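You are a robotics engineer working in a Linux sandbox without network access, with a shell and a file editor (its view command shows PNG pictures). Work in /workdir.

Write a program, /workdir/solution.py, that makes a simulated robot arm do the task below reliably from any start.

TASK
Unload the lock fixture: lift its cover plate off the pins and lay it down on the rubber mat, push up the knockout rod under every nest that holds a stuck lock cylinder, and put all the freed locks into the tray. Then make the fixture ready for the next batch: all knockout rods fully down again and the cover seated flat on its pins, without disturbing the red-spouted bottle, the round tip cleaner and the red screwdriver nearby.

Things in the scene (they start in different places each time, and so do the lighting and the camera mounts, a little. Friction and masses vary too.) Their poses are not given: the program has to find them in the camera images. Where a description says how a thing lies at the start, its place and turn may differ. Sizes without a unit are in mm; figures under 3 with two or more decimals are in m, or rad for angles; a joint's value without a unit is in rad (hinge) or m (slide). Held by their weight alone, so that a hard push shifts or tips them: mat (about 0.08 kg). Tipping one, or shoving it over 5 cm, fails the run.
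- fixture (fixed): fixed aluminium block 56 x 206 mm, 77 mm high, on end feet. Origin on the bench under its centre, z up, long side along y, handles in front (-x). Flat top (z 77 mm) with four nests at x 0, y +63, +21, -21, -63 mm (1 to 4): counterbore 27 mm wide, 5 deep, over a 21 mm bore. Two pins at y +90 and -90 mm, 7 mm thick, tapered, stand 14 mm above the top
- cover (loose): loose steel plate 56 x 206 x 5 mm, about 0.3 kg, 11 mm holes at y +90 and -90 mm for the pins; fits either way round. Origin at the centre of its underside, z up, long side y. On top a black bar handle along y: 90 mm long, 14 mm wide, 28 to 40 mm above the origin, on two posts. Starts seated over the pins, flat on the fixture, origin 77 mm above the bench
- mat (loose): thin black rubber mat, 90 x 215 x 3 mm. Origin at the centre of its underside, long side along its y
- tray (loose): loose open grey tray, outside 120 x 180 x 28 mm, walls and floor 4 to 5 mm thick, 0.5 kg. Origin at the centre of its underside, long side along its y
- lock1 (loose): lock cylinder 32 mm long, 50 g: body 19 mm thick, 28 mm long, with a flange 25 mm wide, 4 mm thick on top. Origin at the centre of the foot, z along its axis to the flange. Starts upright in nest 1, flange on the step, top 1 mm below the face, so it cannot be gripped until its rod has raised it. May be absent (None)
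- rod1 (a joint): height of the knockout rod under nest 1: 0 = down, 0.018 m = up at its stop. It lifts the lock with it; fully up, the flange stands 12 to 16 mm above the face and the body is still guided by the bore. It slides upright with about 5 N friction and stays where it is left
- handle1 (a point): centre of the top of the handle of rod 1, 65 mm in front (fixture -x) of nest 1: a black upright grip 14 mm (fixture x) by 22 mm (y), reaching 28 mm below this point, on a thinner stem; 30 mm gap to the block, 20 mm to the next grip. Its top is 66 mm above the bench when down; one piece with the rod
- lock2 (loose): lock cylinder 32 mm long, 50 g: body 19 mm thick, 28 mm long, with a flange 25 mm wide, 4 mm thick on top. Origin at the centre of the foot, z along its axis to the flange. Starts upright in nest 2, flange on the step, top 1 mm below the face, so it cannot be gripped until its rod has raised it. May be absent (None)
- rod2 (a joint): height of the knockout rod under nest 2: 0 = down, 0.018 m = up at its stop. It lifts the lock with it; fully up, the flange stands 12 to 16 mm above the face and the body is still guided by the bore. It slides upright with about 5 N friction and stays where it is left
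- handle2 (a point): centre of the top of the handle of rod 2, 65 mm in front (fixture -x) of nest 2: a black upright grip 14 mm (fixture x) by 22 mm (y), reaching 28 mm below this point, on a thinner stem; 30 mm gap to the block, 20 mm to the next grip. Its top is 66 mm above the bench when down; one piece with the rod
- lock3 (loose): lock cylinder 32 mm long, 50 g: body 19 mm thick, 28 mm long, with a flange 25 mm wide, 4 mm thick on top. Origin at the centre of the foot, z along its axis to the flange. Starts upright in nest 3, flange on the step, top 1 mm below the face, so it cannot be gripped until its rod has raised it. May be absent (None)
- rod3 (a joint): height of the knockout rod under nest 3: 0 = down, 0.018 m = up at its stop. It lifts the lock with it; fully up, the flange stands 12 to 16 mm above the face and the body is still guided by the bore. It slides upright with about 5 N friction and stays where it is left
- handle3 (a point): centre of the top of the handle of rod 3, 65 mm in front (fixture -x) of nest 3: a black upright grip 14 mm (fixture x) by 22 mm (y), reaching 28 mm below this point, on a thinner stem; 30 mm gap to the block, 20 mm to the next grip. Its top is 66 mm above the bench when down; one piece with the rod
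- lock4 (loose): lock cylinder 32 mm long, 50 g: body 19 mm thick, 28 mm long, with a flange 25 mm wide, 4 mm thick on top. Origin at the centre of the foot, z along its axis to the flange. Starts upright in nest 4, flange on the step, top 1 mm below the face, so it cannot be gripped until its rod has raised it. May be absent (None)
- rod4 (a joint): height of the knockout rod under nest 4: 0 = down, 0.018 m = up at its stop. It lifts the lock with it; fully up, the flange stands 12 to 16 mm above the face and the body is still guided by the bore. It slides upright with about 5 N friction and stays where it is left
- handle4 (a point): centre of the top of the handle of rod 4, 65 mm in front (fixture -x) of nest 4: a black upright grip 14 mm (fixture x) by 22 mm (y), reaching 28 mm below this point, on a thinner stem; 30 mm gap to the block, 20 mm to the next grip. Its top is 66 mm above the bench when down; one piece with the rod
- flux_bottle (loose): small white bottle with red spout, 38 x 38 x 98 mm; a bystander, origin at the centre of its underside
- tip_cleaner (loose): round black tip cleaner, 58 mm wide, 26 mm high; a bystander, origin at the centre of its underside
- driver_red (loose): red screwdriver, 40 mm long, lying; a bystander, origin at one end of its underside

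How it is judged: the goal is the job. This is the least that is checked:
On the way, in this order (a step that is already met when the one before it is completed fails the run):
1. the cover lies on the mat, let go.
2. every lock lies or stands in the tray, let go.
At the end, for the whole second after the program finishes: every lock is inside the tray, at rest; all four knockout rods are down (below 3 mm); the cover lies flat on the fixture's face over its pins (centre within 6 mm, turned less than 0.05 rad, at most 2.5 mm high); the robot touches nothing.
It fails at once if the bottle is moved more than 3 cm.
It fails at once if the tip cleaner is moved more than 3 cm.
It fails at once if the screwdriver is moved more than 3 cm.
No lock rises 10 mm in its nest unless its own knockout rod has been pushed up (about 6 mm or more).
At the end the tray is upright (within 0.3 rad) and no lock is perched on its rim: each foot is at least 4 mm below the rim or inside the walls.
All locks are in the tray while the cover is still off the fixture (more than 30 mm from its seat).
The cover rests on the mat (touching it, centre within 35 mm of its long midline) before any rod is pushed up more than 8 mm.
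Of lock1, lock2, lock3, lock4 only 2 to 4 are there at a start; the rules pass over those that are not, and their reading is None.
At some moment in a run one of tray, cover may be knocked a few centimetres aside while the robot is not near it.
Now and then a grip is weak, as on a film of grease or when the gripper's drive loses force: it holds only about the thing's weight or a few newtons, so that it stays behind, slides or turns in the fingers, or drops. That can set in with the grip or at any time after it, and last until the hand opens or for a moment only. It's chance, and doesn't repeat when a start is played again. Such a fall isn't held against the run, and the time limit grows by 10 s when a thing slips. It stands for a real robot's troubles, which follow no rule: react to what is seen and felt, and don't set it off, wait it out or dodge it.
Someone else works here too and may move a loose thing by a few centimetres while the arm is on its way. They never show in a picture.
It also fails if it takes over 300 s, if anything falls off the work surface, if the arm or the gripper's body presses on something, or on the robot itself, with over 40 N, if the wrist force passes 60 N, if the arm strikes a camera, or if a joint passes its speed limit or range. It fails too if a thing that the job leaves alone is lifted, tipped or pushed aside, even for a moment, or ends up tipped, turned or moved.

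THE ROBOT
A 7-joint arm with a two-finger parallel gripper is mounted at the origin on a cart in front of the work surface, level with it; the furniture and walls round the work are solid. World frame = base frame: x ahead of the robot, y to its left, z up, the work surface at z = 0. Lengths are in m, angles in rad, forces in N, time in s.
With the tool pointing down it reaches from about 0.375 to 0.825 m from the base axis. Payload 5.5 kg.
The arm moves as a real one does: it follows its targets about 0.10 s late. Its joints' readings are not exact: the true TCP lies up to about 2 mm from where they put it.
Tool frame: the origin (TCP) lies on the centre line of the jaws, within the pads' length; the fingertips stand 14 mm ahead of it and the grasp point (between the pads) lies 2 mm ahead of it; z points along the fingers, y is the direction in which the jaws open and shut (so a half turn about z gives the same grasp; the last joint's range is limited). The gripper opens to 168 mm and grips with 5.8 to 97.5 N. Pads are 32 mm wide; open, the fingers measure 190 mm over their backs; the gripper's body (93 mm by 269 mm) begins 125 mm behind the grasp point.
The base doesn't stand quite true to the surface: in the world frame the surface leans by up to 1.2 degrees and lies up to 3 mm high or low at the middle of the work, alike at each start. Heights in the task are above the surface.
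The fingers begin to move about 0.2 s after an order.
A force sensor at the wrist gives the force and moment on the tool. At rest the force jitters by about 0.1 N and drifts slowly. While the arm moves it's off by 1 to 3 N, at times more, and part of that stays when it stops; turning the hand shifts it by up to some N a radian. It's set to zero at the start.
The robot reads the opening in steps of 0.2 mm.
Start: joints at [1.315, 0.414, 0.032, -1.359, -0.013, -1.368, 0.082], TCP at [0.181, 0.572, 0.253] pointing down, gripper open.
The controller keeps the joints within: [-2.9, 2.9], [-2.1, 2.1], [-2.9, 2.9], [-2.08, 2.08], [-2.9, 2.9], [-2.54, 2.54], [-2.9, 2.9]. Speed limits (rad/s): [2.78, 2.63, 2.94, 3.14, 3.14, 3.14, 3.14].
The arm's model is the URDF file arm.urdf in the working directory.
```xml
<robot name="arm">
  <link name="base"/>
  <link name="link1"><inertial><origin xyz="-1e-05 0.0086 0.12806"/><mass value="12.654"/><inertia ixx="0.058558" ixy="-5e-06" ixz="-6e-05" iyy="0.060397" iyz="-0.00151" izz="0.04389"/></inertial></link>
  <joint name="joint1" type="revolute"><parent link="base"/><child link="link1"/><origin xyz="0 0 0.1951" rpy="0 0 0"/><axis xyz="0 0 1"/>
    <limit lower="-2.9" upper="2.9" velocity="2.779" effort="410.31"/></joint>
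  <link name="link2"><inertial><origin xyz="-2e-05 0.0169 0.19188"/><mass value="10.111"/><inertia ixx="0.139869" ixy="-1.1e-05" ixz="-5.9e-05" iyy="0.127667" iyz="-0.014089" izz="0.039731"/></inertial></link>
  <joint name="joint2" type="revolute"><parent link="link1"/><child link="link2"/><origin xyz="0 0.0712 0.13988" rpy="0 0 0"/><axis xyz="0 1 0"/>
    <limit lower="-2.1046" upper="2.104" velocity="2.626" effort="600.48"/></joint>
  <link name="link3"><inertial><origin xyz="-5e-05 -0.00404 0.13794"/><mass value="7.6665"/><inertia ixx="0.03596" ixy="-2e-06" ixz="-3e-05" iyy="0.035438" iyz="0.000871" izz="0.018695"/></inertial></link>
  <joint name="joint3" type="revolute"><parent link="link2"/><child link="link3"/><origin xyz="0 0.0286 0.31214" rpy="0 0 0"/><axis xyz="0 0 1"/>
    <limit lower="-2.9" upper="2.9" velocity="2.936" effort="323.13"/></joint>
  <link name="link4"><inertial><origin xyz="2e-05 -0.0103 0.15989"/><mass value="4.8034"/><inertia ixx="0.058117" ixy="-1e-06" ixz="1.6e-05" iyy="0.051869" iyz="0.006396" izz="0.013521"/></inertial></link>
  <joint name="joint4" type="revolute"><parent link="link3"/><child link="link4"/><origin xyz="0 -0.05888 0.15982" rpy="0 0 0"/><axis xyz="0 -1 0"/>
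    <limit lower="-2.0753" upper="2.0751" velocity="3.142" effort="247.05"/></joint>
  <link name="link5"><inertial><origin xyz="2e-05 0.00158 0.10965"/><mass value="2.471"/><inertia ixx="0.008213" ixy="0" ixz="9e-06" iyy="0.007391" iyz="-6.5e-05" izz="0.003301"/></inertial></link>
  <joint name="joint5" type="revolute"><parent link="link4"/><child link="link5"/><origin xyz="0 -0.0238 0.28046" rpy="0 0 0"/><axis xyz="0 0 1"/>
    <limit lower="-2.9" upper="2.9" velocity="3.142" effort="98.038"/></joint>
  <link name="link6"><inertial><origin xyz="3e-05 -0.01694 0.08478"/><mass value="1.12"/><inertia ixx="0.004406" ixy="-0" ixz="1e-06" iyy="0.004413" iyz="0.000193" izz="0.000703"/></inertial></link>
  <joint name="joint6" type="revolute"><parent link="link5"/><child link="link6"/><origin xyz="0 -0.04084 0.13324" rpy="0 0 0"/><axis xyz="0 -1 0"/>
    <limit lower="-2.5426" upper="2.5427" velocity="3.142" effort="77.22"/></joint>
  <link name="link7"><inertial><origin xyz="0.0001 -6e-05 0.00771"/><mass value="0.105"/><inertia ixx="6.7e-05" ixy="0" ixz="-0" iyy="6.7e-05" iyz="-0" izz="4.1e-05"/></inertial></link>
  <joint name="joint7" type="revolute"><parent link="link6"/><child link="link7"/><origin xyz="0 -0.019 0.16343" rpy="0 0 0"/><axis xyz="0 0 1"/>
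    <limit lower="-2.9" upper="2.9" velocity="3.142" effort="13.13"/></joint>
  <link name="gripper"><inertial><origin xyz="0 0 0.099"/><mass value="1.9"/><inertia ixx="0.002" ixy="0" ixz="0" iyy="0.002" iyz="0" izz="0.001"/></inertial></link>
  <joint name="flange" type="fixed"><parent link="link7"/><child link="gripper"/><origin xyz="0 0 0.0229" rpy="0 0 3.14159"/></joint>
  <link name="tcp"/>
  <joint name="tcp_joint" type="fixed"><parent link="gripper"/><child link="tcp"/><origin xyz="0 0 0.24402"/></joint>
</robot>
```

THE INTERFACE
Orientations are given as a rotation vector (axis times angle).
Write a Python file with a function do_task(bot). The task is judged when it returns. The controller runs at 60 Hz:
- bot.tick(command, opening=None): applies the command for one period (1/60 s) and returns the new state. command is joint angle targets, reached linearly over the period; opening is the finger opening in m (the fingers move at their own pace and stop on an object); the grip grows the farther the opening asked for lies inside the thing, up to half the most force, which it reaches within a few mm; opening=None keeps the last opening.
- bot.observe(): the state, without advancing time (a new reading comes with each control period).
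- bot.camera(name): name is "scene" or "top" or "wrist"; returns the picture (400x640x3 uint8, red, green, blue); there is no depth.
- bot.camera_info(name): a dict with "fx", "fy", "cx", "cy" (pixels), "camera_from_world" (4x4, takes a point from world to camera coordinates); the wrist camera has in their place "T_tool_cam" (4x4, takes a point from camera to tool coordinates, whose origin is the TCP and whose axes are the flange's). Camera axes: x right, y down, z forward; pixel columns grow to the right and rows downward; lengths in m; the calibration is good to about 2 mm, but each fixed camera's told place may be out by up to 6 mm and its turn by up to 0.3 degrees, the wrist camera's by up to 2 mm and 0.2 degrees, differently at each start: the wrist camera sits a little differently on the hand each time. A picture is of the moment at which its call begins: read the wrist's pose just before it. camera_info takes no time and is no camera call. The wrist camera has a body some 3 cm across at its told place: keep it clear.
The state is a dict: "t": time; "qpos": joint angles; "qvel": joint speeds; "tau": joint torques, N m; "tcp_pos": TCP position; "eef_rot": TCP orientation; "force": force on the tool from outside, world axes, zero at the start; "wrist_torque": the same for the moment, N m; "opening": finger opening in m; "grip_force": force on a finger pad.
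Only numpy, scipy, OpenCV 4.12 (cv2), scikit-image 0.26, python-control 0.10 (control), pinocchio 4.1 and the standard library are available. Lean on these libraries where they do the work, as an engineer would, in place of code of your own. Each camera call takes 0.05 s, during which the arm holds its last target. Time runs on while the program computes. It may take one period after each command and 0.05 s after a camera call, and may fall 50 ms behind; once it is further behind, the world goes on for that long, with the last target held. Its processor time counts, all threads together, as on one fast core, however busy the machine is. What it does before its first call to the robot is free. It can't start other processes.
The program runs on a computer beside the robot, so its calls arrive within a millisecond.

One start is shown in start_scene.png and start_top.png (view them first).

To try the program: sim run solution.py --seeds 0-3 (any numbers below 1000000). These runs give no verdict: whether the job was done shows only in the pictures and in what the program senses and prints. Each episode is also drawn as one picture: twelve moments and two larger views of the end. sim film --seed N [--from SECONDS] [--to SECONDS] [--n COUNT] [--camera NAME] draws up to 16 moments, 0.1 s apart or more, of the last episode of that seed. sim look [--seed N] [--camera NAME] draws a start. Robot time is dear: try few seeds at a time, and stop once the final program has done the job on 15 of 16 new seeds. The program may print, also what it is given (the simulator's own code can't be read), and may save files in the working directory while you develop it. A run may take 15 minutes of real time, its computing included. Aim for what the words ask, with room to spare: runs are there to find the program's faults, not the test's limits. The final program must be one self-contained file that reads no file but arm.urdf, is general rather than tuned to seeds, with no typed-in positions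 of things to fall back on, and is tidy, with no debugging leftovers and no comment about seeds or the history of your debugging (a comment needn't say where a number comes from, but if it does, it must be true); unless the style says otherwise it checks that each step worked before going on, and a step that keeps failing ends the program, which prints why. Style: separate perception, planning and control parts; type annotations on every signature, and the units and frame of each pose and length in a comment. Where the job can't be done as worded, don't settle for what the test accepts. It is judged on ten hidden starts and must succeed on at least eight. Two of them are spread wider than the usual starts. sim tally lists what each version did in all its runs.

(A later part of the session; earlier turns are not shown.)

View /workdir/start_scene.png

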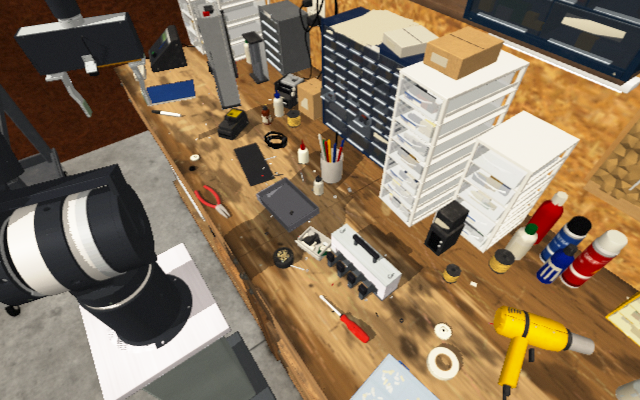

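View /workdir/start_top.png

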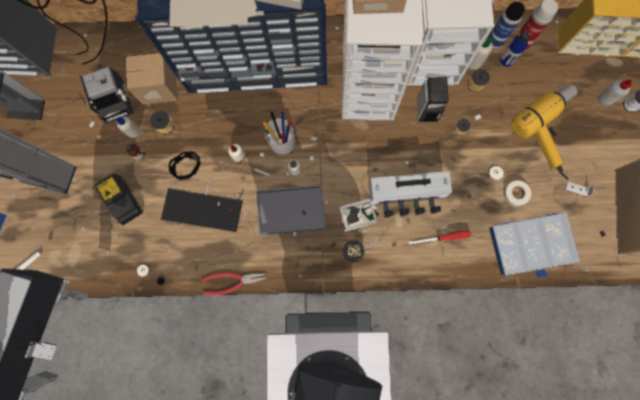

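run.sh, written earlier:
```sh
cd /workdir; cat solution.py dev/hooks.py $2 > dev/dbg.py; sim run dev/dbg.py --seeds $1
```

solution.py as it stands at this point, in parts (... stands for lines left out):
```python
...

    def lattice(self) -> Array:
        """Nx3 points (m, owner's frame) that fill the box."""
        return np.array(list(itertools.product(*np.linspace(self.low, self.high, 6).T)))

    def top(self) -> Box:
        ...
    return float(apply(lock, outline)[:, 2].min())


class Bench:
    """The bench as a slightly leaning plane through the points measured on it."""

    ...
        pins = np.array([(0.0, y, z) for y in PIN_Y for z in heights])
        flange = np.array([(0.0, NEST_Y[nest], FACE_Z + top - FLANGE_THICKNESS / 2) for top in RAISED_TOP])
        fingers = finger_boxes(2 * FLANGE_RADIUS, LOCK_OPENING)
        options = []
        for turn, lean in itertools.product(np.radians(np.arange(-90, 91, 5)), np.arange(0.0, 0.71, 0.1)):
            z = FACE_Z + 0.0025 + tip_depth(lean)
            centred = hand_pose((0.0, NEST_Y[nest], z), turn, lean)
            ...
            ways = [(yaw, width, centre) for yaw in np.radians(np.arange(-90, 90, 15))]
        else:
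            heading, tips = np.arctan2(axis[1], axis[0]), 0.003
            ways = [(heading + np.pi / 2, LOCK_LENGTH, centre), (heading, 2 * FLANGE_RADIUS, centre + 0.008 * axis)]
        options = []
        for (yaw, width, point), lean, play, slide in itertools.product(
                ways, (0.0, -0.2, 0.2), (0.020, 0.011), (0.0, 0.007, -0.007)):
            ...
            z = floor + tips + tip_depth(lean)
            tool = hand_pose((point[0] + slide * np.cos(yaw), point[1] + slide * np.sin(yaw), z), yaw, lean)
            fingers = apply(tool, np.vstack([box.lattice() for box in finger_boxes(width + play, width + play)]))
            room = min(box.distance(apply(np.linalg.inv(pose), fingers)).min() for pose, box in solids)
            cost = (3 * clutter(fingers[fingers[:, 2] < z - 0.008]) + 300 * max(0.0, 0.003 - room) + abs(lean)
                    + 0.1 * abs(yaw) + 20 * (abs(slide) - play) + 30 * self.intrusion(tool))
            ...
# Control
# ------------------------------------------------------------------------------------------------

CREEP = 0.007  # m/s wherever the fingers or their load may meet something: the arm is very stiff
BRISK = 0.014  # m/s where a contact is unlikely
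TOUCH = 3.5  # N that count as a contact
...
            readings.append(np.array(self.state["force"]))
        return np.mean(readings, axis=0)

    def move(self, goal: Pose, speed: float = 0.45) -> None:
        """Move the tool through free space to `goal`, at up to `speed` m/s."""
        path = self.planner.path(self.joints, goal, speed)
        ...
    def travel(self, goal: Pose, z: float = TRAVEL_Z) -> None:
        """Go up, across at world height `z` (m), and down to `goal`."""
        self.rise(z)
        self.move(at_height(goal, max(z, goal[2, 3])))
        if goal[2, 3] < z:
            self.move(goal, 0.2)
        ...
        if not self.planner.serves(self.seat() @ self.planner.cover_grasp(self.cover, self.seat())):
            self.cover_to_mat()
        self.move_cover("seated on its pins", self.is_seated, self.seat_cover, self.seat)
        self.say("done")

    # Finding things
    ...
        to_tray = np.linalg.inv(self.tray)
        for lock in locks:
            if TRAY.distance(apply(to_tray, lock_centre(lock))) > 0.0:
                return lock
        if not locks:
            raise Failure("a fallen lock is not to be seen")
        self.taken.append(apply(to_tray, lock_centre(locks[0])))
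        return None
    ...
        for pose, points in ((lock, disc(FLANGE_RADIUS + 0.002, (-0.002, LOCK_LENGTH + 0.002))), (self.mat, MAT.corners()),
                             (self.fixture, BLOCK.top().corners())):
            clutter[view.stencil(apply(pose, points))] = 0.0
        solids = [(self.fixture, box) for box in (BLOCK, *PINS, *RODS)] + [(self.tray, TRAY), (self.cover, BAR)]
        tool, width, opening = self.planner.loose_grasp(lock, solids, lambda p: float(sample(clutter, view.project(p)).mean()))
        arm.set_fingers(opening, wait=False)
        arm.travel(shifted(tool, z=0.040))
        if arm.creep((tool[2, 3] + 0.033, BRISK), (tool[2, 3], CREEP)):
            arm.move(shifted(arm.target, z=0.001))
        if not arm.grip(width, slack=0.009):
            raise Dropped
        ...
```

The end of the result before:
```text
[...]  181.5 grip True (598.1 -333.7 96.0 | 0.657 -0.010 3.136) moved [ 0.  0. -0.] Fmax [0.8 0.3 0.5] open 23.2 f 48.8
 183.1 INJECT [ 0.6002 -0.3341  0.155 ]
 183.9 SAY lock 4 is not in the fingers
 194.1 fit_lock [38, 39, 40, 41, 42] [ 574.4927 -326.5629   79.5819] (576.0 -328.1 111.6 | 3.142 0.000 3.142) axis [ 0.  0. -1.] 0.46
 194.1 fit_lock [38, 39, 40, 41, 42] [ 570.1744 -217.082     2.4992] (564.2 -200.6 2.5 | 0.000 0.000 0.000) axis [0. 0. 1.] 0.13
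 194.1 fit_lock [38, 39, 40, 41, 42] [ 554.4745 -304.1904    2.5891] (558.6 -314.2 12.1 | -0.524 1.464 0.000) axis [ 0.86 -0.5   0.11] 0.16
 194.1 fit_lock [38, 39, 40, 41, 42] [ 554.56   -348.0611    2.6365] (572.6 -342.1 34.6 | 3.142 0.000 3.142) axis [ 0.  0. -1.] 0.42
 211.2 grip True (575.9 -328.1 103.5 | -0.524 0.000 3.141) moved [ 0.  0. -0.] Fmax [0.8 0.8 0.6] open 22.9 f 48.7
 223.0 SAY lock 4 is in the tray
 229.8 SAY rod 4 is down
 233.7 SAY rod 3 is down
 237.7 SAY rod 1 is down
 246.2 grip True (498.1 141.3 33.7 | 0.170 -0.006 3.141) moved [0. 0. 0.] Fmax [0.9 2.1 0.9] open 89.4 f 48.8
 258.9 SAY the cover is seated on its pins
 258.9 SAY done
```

```bash
cd /workdir; python - <<'E'
import pickle,cv2,numpy as np
a=pickle.load(open('dev/logs/2217126_32179.pkl','rb'))[0]
b=pickle.load(open('dev/logs/2217610_32179.pkl','rb'))[0]
print([x[0] for x in a],[x[0] for x in b])
z=lambda s,i:s[i][-1][0:265,:,::-1]
L=[z(a,i) for i in (16,19,20,26,46,47,-5,-4,-1)]+[z(b,i) for i in (21,22,28,38,39,40,-7,-5,-1)]
cv2.imwrite('m.png',np.vstack([np.hstack(L[i:i+3]) for i in range(0,len(L),3)]))
E
sed -n '/ 64.9 fit_lock/,/ 89.7/p' dev/logs/2217126*.txt; sed -n '/ 194.1 fit_lock/,/ 223.0/p' dev/logs/2217610*.txt
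```

View /workdir/m.png

```text
['0 0.0', '1 4.4', '2 5.9', '3 12.5', '4 14.5', '5 16.3', '6 23.7', '7 23.9', '8 26.3', '9 28.1', '10 30.3', '11 32.3', '12 33.5', '13 39.0', '14 43.0', '15 48.1', '16 58.0', '17 60.0', '18 61.8', '19 63.8', '20 64.9', '21 80.8', '22 82.6', '23 89.7', '24 93.2', '25 101.8', '26 112.0', '27 114.0', '28 116.0', '29 118.0', '30 119.1', '31 124.1', '32 127.7', '33 136.7', '34 145.8', '35 147.8', '36 148.9', '37 151.3', '38 162.4', '39 164.0', '40 170.9', '41 174.6', '42 183.4', '43 193.3', '44 195.2', '45 197.3', '46 199.2', '47 200.4', '48 221.5', '49 223.2', '50 229.6', '51 249.5', '52 251.4', '53 258.1', '54 259.6', '55 268.0'] ['0 0.0', '1 4.5', '2 6.1', '3 14.7', '4 16.3', '5 22.9', '6 25.3', '7 26.9', '8 34.4', '9 34.7', '10 37.0', '11 39.1', '12 41.4', '13 43.4', '14 44.6', '15 50.3', '16 54.3', '17 59.2', '18 69.3', '19 71.7', '20 73.8', '21 75.8', '22 77.0', '23 96.8', '24 98.6', '25 105.4', '26 109.7', '27 118.5', '28 129.5', '29 131.8', '30 134.0', '31 135.9', '32 137.1', '33 155.7', '34 157.4', '35 164.2', '36 168.6', '37 177.1', '38 186.1', '39 188.1', '40 189.2', '41 191.7', '42 194.1', '43 216.0', '44 217.6', '45 223.0', '46 239.9', '47 241.8', '48 248.5', '49 251.0', '50 258.9']
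  64.9 fit_lock [16, 17, 18, 19, 20] [603.7313 128.9683   1.9536] (617.6 121.0 11.5 | 2.618 1.464 0.000) axis [-0.86  0.5   0.11] 0.77
  64.9 fit_lock [16, 17, 18, 19, 20] [527.4881  68.0929  10.6338] (524.8 69.1 20.1 | 1.309 1.464 0.000) axis [0.26 0.96 0.11] 0.33
  75.5 creep 58.4->19.0 at 24.1 True Fmax [ 0.8  1.5 14.6] open 44.9
  77.8 grip True (590.9 136.4 24.2 | -0.523 0.000 3.142) moved [0.4 7.8 0.2] Fmax [ 8.3 15.9 29.7] open 22.7 f 56.5
  78.2 creep 24.0->34.0 at 24.3 True Fmax [ 4.1  3.1 16.6] open 22.7
  80.8 locate 21 TRAY_ (470.0 322.0 1.5 | -0.191 0.000 0.000) q 0.88
  82.6 locate 22 TRAY_ (472.0 326.0 1.5 | -0.191 0.000 0.000) q 0.88
  86.5 creep 68.8->14.4 at 26.1 True Fmax [0.8 0.6 5.7] open 22.7
  89.7 SAY lock 1 is in the tray
 194.1 fit_lock [38, 39, 40, 41, 42] [ 574.4927 -326.5629   79.5819] (576.0 -328.1 111.6 | 3.142 0.000 3.142) axis [ 0.  0. -1.] 0.46
 194.1 fit_lock [38, 39, 40, 41, 42] [ 570.1744 -217.082     2.4992] (564.2 -200.6 2.5 | 0.000 0.000 0.000) axis [0. 0. 1.] 0.13
 194.1 fit_lock [38, 39, 40, 41, 42] [ 554.4745 -304.1904    2.5891] (558.6 -314.2 12.1 | -0.524 1.464 0.000) axis [ 0.86 -0.5   0.11] 0.16
 194.1 fit_lock [38, 39, 40, 41, 42] [ 554.56   -348.0611    2.6365] (572.6 -342.1 34.6 | 3.142 0.000 3.142) axis [ 0.  0. -1.] 0.42
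 209.1 creep 143.0->103.6 at 103.5 False Fmax [0.7 1.3 0.6] open 39.0
 211.2 grip True (575.9 -328.1 103.5 | -0.524 0.000 3.141) moved [ 0.  0. -0.] Fmax [0.8 0.8 0.6] open 22.9 f 48.7
 212.1 creep 103.5->118.6 at 118.9 False Fmax [1.4 0.8 1.8] open 22.9
 216.0 locate 43 TRAY_ (452.0 438.0 1.8 | -1.471 0.000 0.000) q 0.86
 217.6 locate 44 TRAY_ (452.0 438.0 1.8 | -1.471 0.000 0.000) q 0.83
 220.2 creep 71.9->16.7 at 38.7 True Fmax [0.9 0.7 2.1] open 22.9
 223.0 SAY lock 4 is in the tray
```

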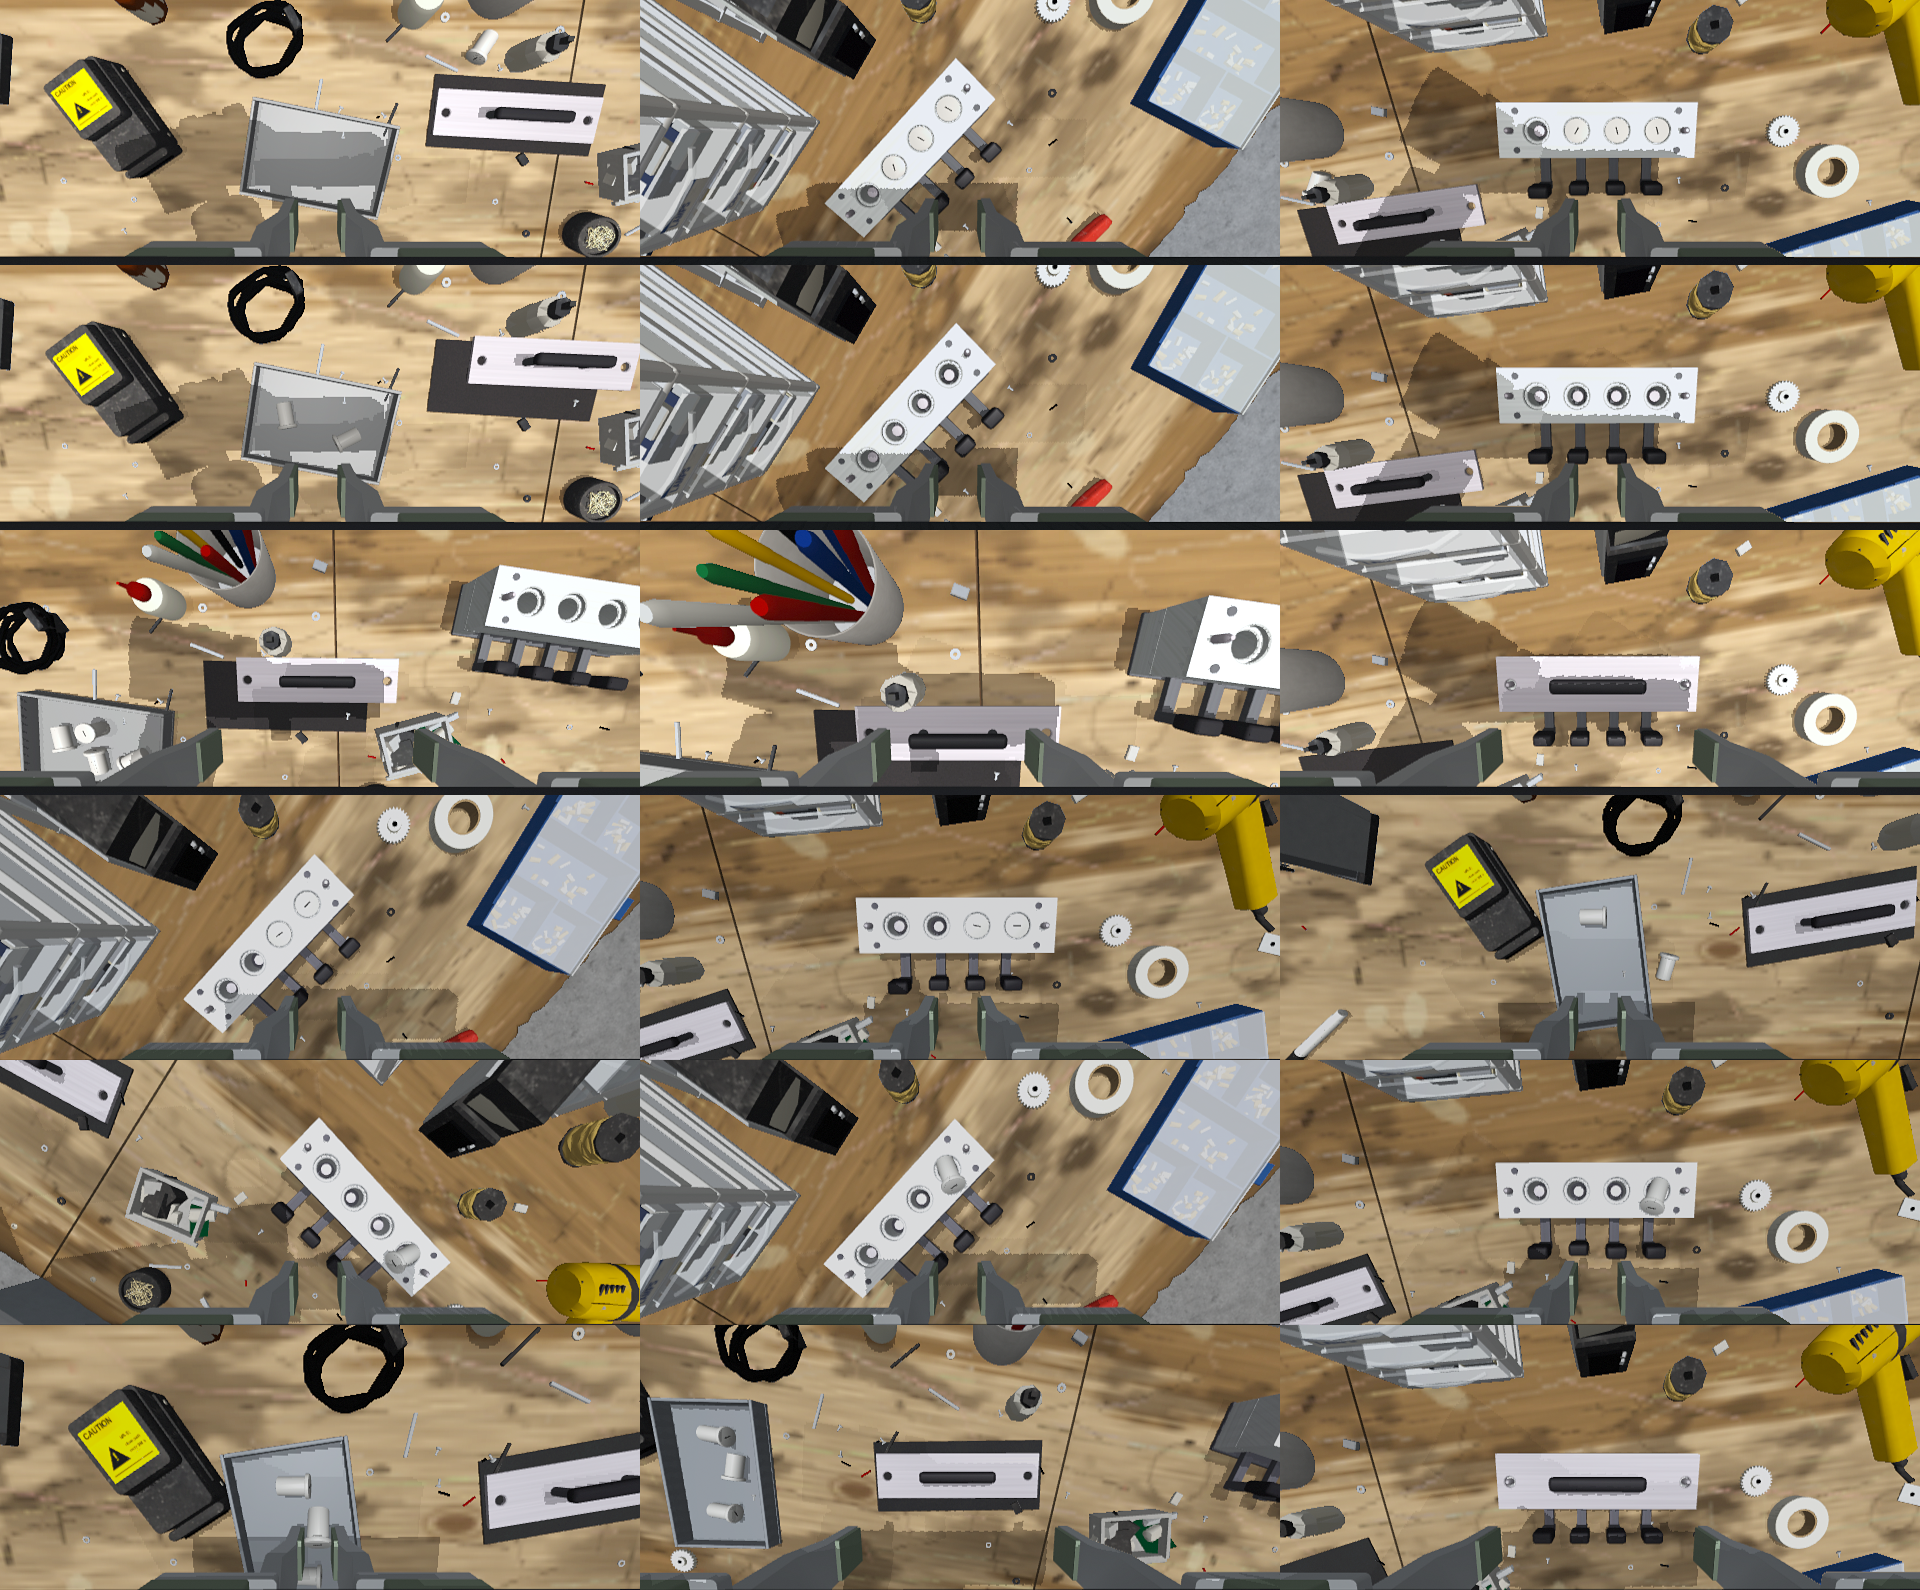

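```bash
cd /workdir; python - <<'E'
s=open('solution.py').read()
def rep(a,b):
    global s
    assert s.count(a)==1,(s.count(a),a); s=s.replace(a,b)
rep('''        self.move(at_height(goal, max(z, goal[2, 3])))''','''        self.move(at_height(goal, max(z, goal[2, 3])), CARRY if self.least_opening else FREE)''')
rep('''def move(self, goal: Pose, speed: float = 0.45)''','''def move(self, goal: Pose, speed: float)''')
rep('arm.move(shifted(arm.target, z=0.001))','arm.move(shifted(arm.target, z=0.001), CREEP)')
rep('''CREEP = 0.007 ''','''FREE = 0.5  # m/s with an empty hand
CARRY = 0.3  # m/s with a load, which would skid far if it fell at speed
CREEP = 0.007 ''')
rep('[(self.tray, TRAY), (self.cover, BAR)]','[(self.tray, TRAY), (self.cover, PLATE), (self.cover, BAR)]')
rep('''            ways = [(heading + np.pi / 2, LOCK_LENGTH, centre), (heading, 2 * FLANGE_RADIUS, centre + 0.008 * axis)]
''','''            ways = [(heading, 2 * FLANGE_RADIUS, centre + 0.008 * axis)]
            if abs(axis[2]) < 0.3:
                ways.append((heading + np.pi / 2, LOCK_LENGTH, centre))
''')
rep('''> 0.0:
                return lock
''','''> 0.0:
                return leaning_in_nest(lock, self.fixture)
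''')
rep('''class Bench:''','''def leaning_in_nest(lock: Pose, fixture: Pose) -> Pose:
    """A lock seen at the edge of a nest leans out of it, its foot inside; any other is returned as it is."""
    centre = apply(np.linalg.inv(fixture), lock_centre(lock))
    nest_y = min(NEST_Y, key=lambda y: abs(y - centre[1]))
    if centre[2] < FACE_Z or np.hypot(centre[0], centre[1] - nest_y) > 0.026:
        return lock
    foot = pose_at((0.0, nest_y, FACE_Z), np.arctan2(centre[1] - nest_y, centre[0]))
    return fixture @ nudged(foot, np.array([-0.003, 0.0, 0.008, 0.0, 1.0, 0.0]))


class Bench:''')
rep('''        self.say("done")''','''        self.arm.travel(self.planner.viewpoint(self.tray, 0.05))
        self.say("done")''')
rep('''        options = []
        for (yaw, width, point), lean''','''        options, solids = [], [(np.linalg.inv(pose), box) for pose, box in solids
                               if box.distance(apply(np.linalg.inv(pose), centre)) < 0.07]
        for (yaw, width, point), lean''')
rep('''room = min(box.distance(apply(np.linalg.inv(pose), fingers)).min() for pose, box in solids)''','''room = min((box.distance(apply(to_solid, fingers)).min() for to_solid, box in solids), default=1.0)''')
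rep('''return np.array(list(itertools.product(*np.linspace(self.low, self.high, 6).T)))''','''return np.stack(np.meshgrid(*np.linspace(self.low, self.high, 6).T), axis=-1).reshape(-1, 3)''')
open('solution.py','w').write(s)
E
cat > dev/inj_cover.py <<'E'
ST={'n':0,'left':0,'armed':False}
def inject(s):
    if ST['armed'] and s.least_opening>.05 and s.state['tcp_pos'][2]>.15 and (s.state['tcp_pos'][1]-ST['y'])*ST['sg']>0:
        ST['armed']=False; ST['left']=8; ST['o']=s.opening; s.opening=.097; dbg('INJECT',s.state['tcp_pos'])
    elif ST['left']:
        ST['left']-=1
        if not ST['left']: s.opening=ST['o']
def run(s):
    s.survey(); fy=s.fixture[1,3]; my=s.mat[1,3]
    for k,(a,b) in enumerate(((.55,.75),(.25,.4))):
        ST.update(armed=True,sg=1,y=fy+a*(my-fy)-.02); s.cover_to_mat()
        if k==0: s.inspect_fixture(); s.find_cover()
        ST.update(armed=True,sg=-1,y=fy+b*(my-fy)+.02)
        s.move_cover("seated",s.is_seated,s.seat_cover,s.seat)
Job.run=run
E
mv dev/logs/*.txt dev/old/; bash dev/run.sh 7-9 dev/inj_cover.py; grep -hE "SAY|INJ|grip|fit \[[0-9]+, [0-9]+\] cover" dev/logs/*.txt | cut -c1-130
```

```text
seed 7: ran (151.14 s, 18.84 s of it while the program computed)
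  peaks (forces smoothed over 0.04 s; joint_speed as a share of its limit): {'wrist_N': 25.53, 'joint_speed': 0.54}; upsets: ['tray knocked at 33.3 s']
  printed:
      15.0 s  the cover has slipped out of the fingers
      37.8 s  the cover is on the mat
      43.5 s  locks in nests [1, 2, 3]
      59.7 s  the cover has slipped out of the fingers
      85.9 s  the cover is seated
      93.7 s  the cover has slid in the fingers; setting it back
     112.3 s  the cover has slipped out of the fingers
     121.7 s  the cover has been moved
     131.8 s  the cover has been moved
     142.0 s  the cover has been moved
    stopped: the cover is not on the mat after 5 tries
    log 2220384_32179
seed 8: ran (179.97 s, 9.46 s of it while the program computed)
  peaks (forces smoothed over 0.04 s; joint_speed as a share of its limit): {'wrist_N': 25.48, 'joint_speed': 0.54}; upsets: ['mat was moved 16 mm at 14.9 s', 'cover knocked at 61.0 s']
  printed:
      15.1 s  the cover has slipped out of the fingers
      27.2 s  the cover has slid in the fingers; setting it back
      59.8 s  the cover is on the mat
      65.9 s  locks in nests [1, 4]
      85.5 s  the cover has slipped out of the fingers
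     107.8 s  the cover is seated
     117.8 s  the cover has slipped out of the fingers
     144.3 s  the cover is on the mat
     156.0 s  the cover has slipped out of the fingers
     178.1 s  the cover is seated
    log 2220340_32179
seed 9: ran (115.04 s, 11.46 s of it while the program computed)
  peaks (forces smoothed over 0.04 s; joint_speed as a share of its limit): {'wrist_N': 18.9, 'joint_speed': 0.54}; upsets: ['mat was moved 22 mm at 2.4 s', 'cover knocked at 43.2 s']
  printed:
      14.6 s  the cover has slipped out of the fingers
      39.2 s  the cover is on the mat
      45.2 s  locks in nests [1, 2, 3, 4]
      68.0 s  the cover has slipped out of the fingers
      94.9 s  the cover is seated
     105.1 s  the cover has slipped out of the fingers
    stopped: no way to reach the cover's handle
    log 2219984_32179
seed 7 drawn, picture: /workdir/pics/film_12_7.png
seed 8 drawn, picture: /workdir/pics/film_12_8.png
seed 9 drawn, picture: /workdir/pics/film_12_9.png
3 run
  10.1 grip True (632.6 -235.9 110.7 | 0.052 -0.009 3.141) moved [ 0.1 -0.2  0.1] Fmax [1.1 1.2 2.2] open 89.4 f 48.7
  13.8 INJECT [ 0.4994 -0.0413  0.1548]
  14.6 SAY the cover has slipped out of the fingers
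  23.9 grip True (441.6 45.4 49.6 | -0.096 -0.034 3.123) moved [ 0.1  0.4 -1.1] Fmax [1.6 6.2 8.4] open 89.4 f 29.5
  39.2 SAY the cover is on the mat
  45.2 SAY locks in nests [1, 2, 3, 4]
  55.7 fit [18, 19] cover (337.3 184.0 2.6 | -0.100 -0.092 0.003) sup 0.99 d [ 2.566  -0.4853  2.6122] 
  63.7 grip True (334.7 184.0 31.4 | -0.100 0.008 -3.139) moved [-0.  -0.1  0. ] Fmax [0.9 1.3 0.5] open 89.4 f 48.7
  67.3 INJECT [0.3931 0.0689 0.1555]
  68.0 SAY the cover has slipped out of the fingers
  75.0 fit [24, 25] cover (451.7 -15.9 29.4 | 0.086 -0.055 -0.244) sup 0.89 d [  1.3359   5.9009 -19.1757] 
  82.8 grip True (448.7 -6.8 57.1 | 0.086 -0.055 2.897) moved [ 0. -0.  0.] Fmax [1.  0.8 0.3] open 89.4 f 48.8
  94.9 SAY the cover is seated
 101.1 grip True (631.9 -233.1 108.8 | 0.054 -0.009 -3.140) moved [0. 0. 0.] Fmax [1.1 1.  0.2] open 89.4 f 48.7
 104.4 INJECT [ 0.5698 -0.1573  0.1544]
 105.1 SAY the cover has slipped out of the fingers
 110.2 fit [33, 34] cover (531.3 -78.3 12.9 | 0.112 0.434 -0.007) sup 0.56 d [ 2.7255 -4.2282 -9.5838] 
 110.2 fit [33, 34] cover (531.1 -78.7 13.8 | 0.100 0.437 -0.026) sup 0.58 d [ 2.5158 -4.6463 -8.6874] 
 110.2 fit [33, 34] cover (532.5 -76.2 26.4 | 0.120 -0.937 -0.004) sup 0.61 d [ 3.9049 -2.1159  3.9672] 
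 110.2 fit [33, 34] cover (531.4 -77.6 12.4 | 0.132 0.434 0.024) sup 0.57 d [  2.7992  -3.5322 -10.0664] 
 110.2 fit [33, 34] cover (531.2 -77.4 12.6 | 0.137 0.435 0.032) sup 0.57 d [ 2.6701 -3.2931 -9.8417] 
 110.2 fit [33, 34] cover (532.5 -76.2 26.5 | 0.118 -0.937 -0.001) sup 0.60 d [ 3.894  -2.1333  4.0308] 
 110.2 fit [33, 34] cover (531.2 -78.7 13.3 | 0.097 0.435 -0.030) sup 0.57 d [ 2.6633 -4.6175 -9.1696] 
 110.2 fit [33, 34] cover (531.1 -78.7 13.5 | 0.095 0.437 -0.033) sup 0.57 d [ 2.5719 -4.6142 -8.9125] 
 110.2 fit [33, 34] cover (532.5 -76.2 26.3 | 0.122 -0.936 -0.008) sup 0.61 d [ 3.9238 -2.0986  3.8691] 
 110.2 fit [33, 34] cover (530.4 -74.2 14.3 | 0.151 0.438 0.053) sup 0.60 d [ 1.8724 -0.1315 -8.1918] 
 110.2 fit [33, 34] cover (530.5 -73.5 13.6 | 0.170 0.440 0.083) sup 0.60 d [ 1.9136  0.5359 -8.8667] 
 110.2 fit [33, 34] cover (532.5 -76.2 26.5 | 0.115 -0.937 0.003) sup 0.60 d [ 3.8748 -2.1466  4.0771] 
 110.2 fit [33, 34] cover (531.2 -78.8 13.4 | 0.088 0.436 -0.045) sup 0.56 d [ 2.6175 -4.6846 -9.0551] 
 110.2 fit [33, 34] cover (531.1 -78.8 13.5 | 0.076 0.438 -0.063) sup 0.57 d [ 2.545  -4.7131 -8.9102] 
 110.2 fit [33, 34] cover (532.5 -76.2 26.2 | 0.125 -0.936 -0.011) sup 0.61 d [ 3.9429 -2.0803  3.766 ] 
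  10.1 grip True (529.8 -219.8 108.7 | 0.056 -0.001 -3.141) moved [ 0.  0. -0.] Fmax [0.4 1.9 0.5] open 89.4 f 48.7
  14.3 INJECT [0.4534 0.0795 0.1555]
  15.1 SAY the cover has slipped out of the fingers
  25.2 grip True (428.4 182.3 57.8 | 0.087 0.000 -3.140) moved [ 0. -0.  0.] Fmax [0.8 1.9 0.9] open 89.4 f 48.7
  27.2 SAY the cover has slid in the fingers; setting it back
  42.8 grip True (428.5 181.7 58.3 | 0.083 0.001 -3.141) moved [ 0. -0. -0.] Fmax [0.7 1.7 0.7] open 89.6 f 30.8
  59.8 SAY the cover is on the mat
  65.9 SAY locks in nests [1, 4]
  80.6 grip True (429.7 448.8 32.8 | 0.321 0.000 3.137) moved [ 0.1  0.1 -0. ] Fmax [0.6 0.7 2.8] open 89.4 f 48.8
  84.7 INJECT [0.4341 0.2298 0.1552]
  85.5 SAY the cover has slipped out of the fingers
  95.5 grip True (437.7 135.6 56.3 | 0.339 0.004 3.139) moved [ 0. -0. -0.] Fmax [0.4 1.2 0.8] open 89.4 f 48.7
 107.8 SAY the cover is seated
 113.5 grip True (529.8 -218.9 107.5 | 0.057 -0.004 3.137) moved [0. 0. 0.] Fmax [0.5 0.8 0.4] open 89.4 f 48.8
 117.1 INJECT [ 0.5001 -0.0951  0.155 ]
 117.8 SAY the cover has slipped out of the fingers
 122.9 fit [33, 34] cover (480.1 50.0 25.7 | 0.451 -0.048 -0.221) sup 0.86 d [ 2.8078 -3.2305 -4.0941] 
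 130.7 grip True (474.7 56.8 53.6 | 0.451 -0.047 2.921) moved [ 0. -0. -0.] Fmax [0.6 0.9 0.4] open 89.4 f 48.8
 144.3 SAY the cover is on the mat
 150.8 grip True (431.7 372.0 33.3 | 0.091 -0.003 3.140) moved [ 0.  -0.1  0. ] Fmax [0.5 2.4 0.4] open 89.4 f 48.7
 155.3 INJECT [0.439  0.0266 0.1556]
 156.0 SAY the cover has slipped out of the fingers
 166.6 grip True (383.3 -84.2 28.3 | 0.118 -0.002 3.142) moved [ 0.  -0.1  0. ] Fmax [0.8 1.3 5.3] open 89.4 f 48.7
 178.1 SAY the cover is seated
  10.9 grip True (523.8 -269.1 108.5 | -0.194 -0.005 -3.140) moved [ 0.  0. -0.] Fmax [0.5 1.  0.4] open 89.4 f 48.7
  14.3 INJECT [ 0.505  -0.0993  0.1549]
  15.0 SAY the cover has slipped out of the fingers
  24.9 grip True (501.8 14.1 34.5 | 0.203 -0.010 3.140) moved [ 0.  -0.1  0. ] Fmax [1.5 2.  1. ] open 89.4 f 48.7
  37.8 SAY the cover is on the mat
  43.5 SAY locks in nests [1, 2, 3]
  55.7 grip True (531.3 70.2 34.1 | 0.189 -0.008 3.134) moved [ 0.  0. -0.] Fmax [0.6 2.3 0.7] open 89.4 f 48.8
  58.9 INJECT [0.5127 0.0029 0.1554]
  59.7 SAY the cover has slipped out of the fingers
  65.3 fit [20, 21] cover (481.7 -65.5 36.7 | -0.881 0.011 0.004) sup 0.85 d [1.9542 1.6084 0.8666] 
  74.0 grip True (481.7 -66.1 65.6 | -0.882 0.011 -3.138) moved [ 0. -0.  0.] Fmax [1.3 1.5 0.7] open 89.4 f 48.7
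  85.9 SAY the cover is seated
  91.6 grip True (523.5 -268.4 107.5 | -0.195 -0.013 3.142) moved [ 0.1 -0.4 -0. ] Fmax [0.6 2.2 0.6] open 89.4 f 48.7
  93.7 SAY the cover has slid in the fingers; setting it back
 108.5 grip True (523.8 -267.6 107.5 | -0.192 -0.008 3.140) moved [ 0.1 -0.2 -0. ] Fmax [0.5 2.1 0.7] open 89.4 f 48.7
 111.5 INJECT [ 0.5166 -0.2034  0.1545]
 112.3 SAY the cover has slipped out of the fingers
 116.9 fit [32, 33] cover (520.6 -97.9 48.0 | -0.159 -0.428 -0.359) sup 0.84 d [ 9.5133 -1.5822 32.1303] 
 116.9 fit [32, 33] cover (520.6 -97.9 48.0 | -0.159 -0.428 -0.359) sup 0.85 d [ 9.5114 -1.5826 32.1239] 
 116.9 fit [32, 33] cover (520.6 -98.0 48.0 | -0.159 -0.429 -0.358) sup 0.85 d [ 9.5205 -1.5993 32.1087] 
 116.9 fit [32, 33] cover (520.6 -98.0 48.0 | -0.160 -0.428 -0.358) sup 0.85 d [ 9.5092 -1.5998 32.1105] 
 116.9 fit [32, 33] cover (520.6 -98.0 48.0 | -0.160 -0.428 -0.358) sup 0.84 d [ 9.5106 -1.6006 32.1055] 
 116.9 fit [32, 33] cover (520.6 -98.0 47.9 | -0.160 -0.429 -0.357) sup 0.85 d [ 9.515  -1.6207 32.0847] 
 116.9 fit [32, 33] cover (520.6 -97.9 48.0 | -0.159 -0.429 -0.359) sup 0.84 d [ 9.5196 -1.5689 32.142 ] 
 116.9 fit [32, 33] cover (520.6 -97.9 48.0 | -0.159 -0.428 -0.359) sup 0.84 d [ 9.5104 -1.5678 32.1376] 
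 116.9 fit [32, 33] cover (520.6 -97.9 48.0 | -0.159 -0.429 -0.359) sup 0.85 d [ 9.5246 -1.58   32.1275] 
 116.9 fit [32, 33] cover (520.6 -98.0 48.0 | -0.160 -0.428 -0.357) sup 0.85 d [ 9.505  -1.6198 32.0875] 
 116.9 fit [32, 33] cover (520.6 -98.0 48.0 | -0.160 -0.427 -0.357) sup 0.85 d [ 9.5018 -1.6136 32.0887] 
 116.9 fit [32, 33] cover (520.6 -98.0 47.9 | -0.160 -0.429 -0.356) sup 0.85 d [ 9.5068 -1.6387 32.066 ] 
 116.9 fit [32, 33] cover (520.6 -97.9 48.0 | -0.159 -0.429 -0.360) sup 0.84 d [ 9.521  -1.5526 32.1559] 
 116.9 fit [32, 33] cover (520.6 -97.9 48.0 | -0.159 -0.428 -0.360) sup 0.85 d [ 9.5106 -1.5543 32.1493] 
 116.9 fit [32, 33] cover (520.6 -97.9 48.0 | -0.158 -0.429 -0.360) sup 0.85 d [ 9.5275 -1.5611 32.1452] 
 121.7 SAY the cover has been moved
 126.6 fit [36, 37] cover (520.5 -98.1 48.6 | -0.166 -0.417 -0.357) sup 0.71 d [14.27    5.5493 48.288 ] 
 126.6 fit [36, 37] cover (520.5 -98.1 48.6 | -0.166 -0.416 -0.357) sup 0.71 d [14.2641  5.5541 48.2909] 
 126.6 fit [36, 37] cover (520.5 -98.1 48.6 | -0.166 -0.417 -0.357) sup 0.71 d [14.2782  5.5413 48.2454] 
 126.6 fit [36, 37] cover (520.5 -98.1 48.6 | -0.166 -0.417 -0.356) sup 0.71 d [14.2661  5.5425 48.2555] 
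 126.6 fit [36, 37] cover (520.5 -98.1 48.6 | -0.166 -0.416 -0.357) sup 0.71 d [14.2597  5.5493 48.2807] 
 126.6 fit [36, 37] cover (520.5 -98.1 48.5 | -0.166 -0.417 -0.356) sup 0.71 d [14.274   5.5345 48.2137] 
 126.6 fit [36, 37] cover (520.5 -98.1 48.6 | -0.166 -0.417 -0.357) sup 0.71 d [14.2722  5.5584 48.3232] 
 126.6 fit [36, 37] cover (520.5 -98.1 48.6 | -0.166 -0.416 -0.357) sup 0.71 d [14.271   5.5591 48.3074] 
 126.6 fit [36, 37] cover (520.5 -98.1 48.6 | -0.165 -0.417 -0.357) sup 0.71 d [14.2811  5.548  48.2915] 
 126.6 fit [36, 37] cover (520.5 -98.1 48.5 | -0.166 -0.416 -0.356) sup 0.71 d [14.2611  5.5371 48.2267] 
 126.6 fit [36, 37] cover (520.5 -98.1 48.6 | -0.166 -0.416 -0.357) sup 0.71 d [14.2578  5.5453 48.2598] 
 126.6 fit [36, 37] cover (520.5 -98.1 48.5 | -0.166 -0.417 -0.356) sup 0.71 d [14.2675  5.527  48.1848] 
 126.6 fit [36, 37] cover (520.5 -98.1 48.6 | -0.165 -0.417 -0.358) sup 0.71 d [14.273   5.5639 48.3347] 
 126.6 fit [36, 37] cover (520.5 -98.1 48.6 | -0.166 -0.416 -0.358) sup 0.71 d [14.2655  5.5655 48.3215] 
 126.6 fit [36, 37] cover (520.5 -98.1 48.6 | -0.165 -0.418 -0.358) sup 0.71 d [14.295   5.562  48.3177] 
 131.8 SAY the cover has been moved
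 136.8 fit [40, 41] cover (520.5 -98.1 48.6 | -0.165 -0.417 -0.357) sup 0.71 d [14.2392  1.7083 23.6873] 
 136.8 fit [40, 41] cover (520.5 -98.1 48.6 | -0.166 -0.417 -0.357) sup 0.71 d [14.2299  1.7103 23.6693] 
 136.8 fit [40, 41] cover (520.5 -98.1 48.7 | -0.165 -0.418 -0.357) sup 0.71 d [14.236   1.68   23.7258] 
 136.8 fit [40, 41] cover (520.5 -98.1 48.6 | -0.166 -0.417 -0.357) sup 0.71 d [14.2345  1.7004 23.6433] 
 136.8 fit [40, 41] cover (520.5 -98.1 48.6 | -0.166 -0.417 -0.357) sup 0.71 d [14.2285  1.7057 23.6633] 
 136.8 fit [40, 41] cover (520.5 -98.1 48.5 | -0.166 -0.418 -0.356) sup 0.71 d [14.2431  1.6911 23.608 ] 
 136.8 fit [40, 41] cover (520.5 -98.1 48.6 | -0.165 -0.417 -0.358) sup 0.71 d [14.241   1.7127 23.6966] 
 136.8 fit [40, 41] cover (520.5 -98.1 48.6 | -0.165 -0.417 -0.358) sup 0.71 d [14.234  1.717 23.709] 
 136.8 fit [40, 41] cover (520.5 -98.1 48.6 | -0.165 -0.418 -0.357) sup 0.71 d [14.2454  1.7048 23.65  ] 
 136.8 fit [40, 41] cover (520.5 -98.1 48.6 | -0.166 -0.417 -0.356) sup 0.71 d [14.2308  1.692  23.644 ] 
 136.8 fit [40, 41] cover (520.5 -98.1 48.6 | -0.166 -0.416 -0.357) sup 0.71 d [14.2266  1.7006 23.6337] 
 136.8 fit [40, 41] cover (520.5 -98.1 48.6 | -0.166 -0.417 -0.356) sup 0.70 d [14.2276  1.6668 23.6801] 
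 136.8 fit [40, 41] cover (520.5 -98.1 48.7 | -0.165 -0.417 -0.358) sup 0.71 d [14.2437  1.7203 23.7188] 
 136.8 fit [40, 41] cover (520.5 -98.1 48.6 | -0.165 -0.417 -0.358) sup 0.71 d [14.2326  1.7201 23.6983] 
 136.8 fit [40, 41] cover (520.5 -98.1 48.6 | -0.165 -0.418 -0.358) sup 0.71 d [14.2433  1.7112 23.7069] 
 142.0 SAY the cover has been moved
 146.9 fit [44, 45] cover (520.4 -98.1 48.7 | -0.165 -0.417 -0.357) sup 0.71 d [14.2071  1.6319 23.7228] 
 146.9 fit [44, 45] cover (520.4 -98.1 48.7 | -0.165 -0.417 -0.357) sup 0.70 d [14.1962  1.6357 23.7267] 
 146.9 fit [44, 45] cover (520.5 -98.1 48.7 | -0.165 -0.418 -0.357) sup 0.70 d [14.2136  1.6253 23.6817] 
 146.9 fit [44, 45] cover (520.4 -98.1 48.7 | -0.166 -0.417 -0.357) sup 0.71 d [14.2013  1.6258 23.6799] 
 146.9 fit [44, 45] cover (520.4 -98.1 48.7 | -0.165 -0.417 -0.357) sup 0.70 d [14.194   1.6312 23.7061] 
 146.9 fit [44, 45] cover (520.4 -98.1 48.6 | -0.165 -0.418 -0.357) sup 0.70 d [14.2102  1.6197 23.6521] 
 146.9 fit [44, 45] cover (520.4 -98.1 48.7 | -0.165 -0.418 -0.358) sup 0.70 d [14.2071  1.6374 23.7517] 
 146.9 fit [44, 45] cover (520.4 -98.1 48.7 | -0.165 -0.417 -0.358) sup 0.71 d [14.1976  1.6406 23.745 ] 
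 146.9 fit [44, 45] cover (520.5 -98.1 48.7 | -0.165 -0.418 -0.357) sup 0.70 d [14.2167  1.6316 23.7078] 
 146.9 fit [44, 45] cover (520.4 -98.1 48.6 | -0.166 -0.417 -0.356) sup 0.70 d [14.1976  1.6201 23.6399] 
 146.9 fit [44, 45] cover (520.4 -98.1 48.6 | -0.166 -0.416 -0.357) sup 0.70 d [14.1901  1.6258 23.6679] 
 146.9 fit [44, 45] cover (520.4 -98.1 48.6 | -0.166 -0.418 -0.356) sup 0.71 d [14.2081  1.6195 23.614 ] 
 146.9 fit [44, 45] cover (520.4 -98.1 48.7 | -0.165 -0.418 -0.358) sup 0.70 d [14.2083  1.6418 23.7509] 
 146.9 fit [44, 45] cover (520.4 -98.1 48.7 | -0.165 -0.417 -0.358) sup 0.71 d [14.1993  1.6457 23.7618] 
 146.9 fit [44, 45] cover (520.5 -98.1 48.6 | -0.165 -0.418 -0.357) sup 0.71 d [14.2269  1.6506 23.6271]
```

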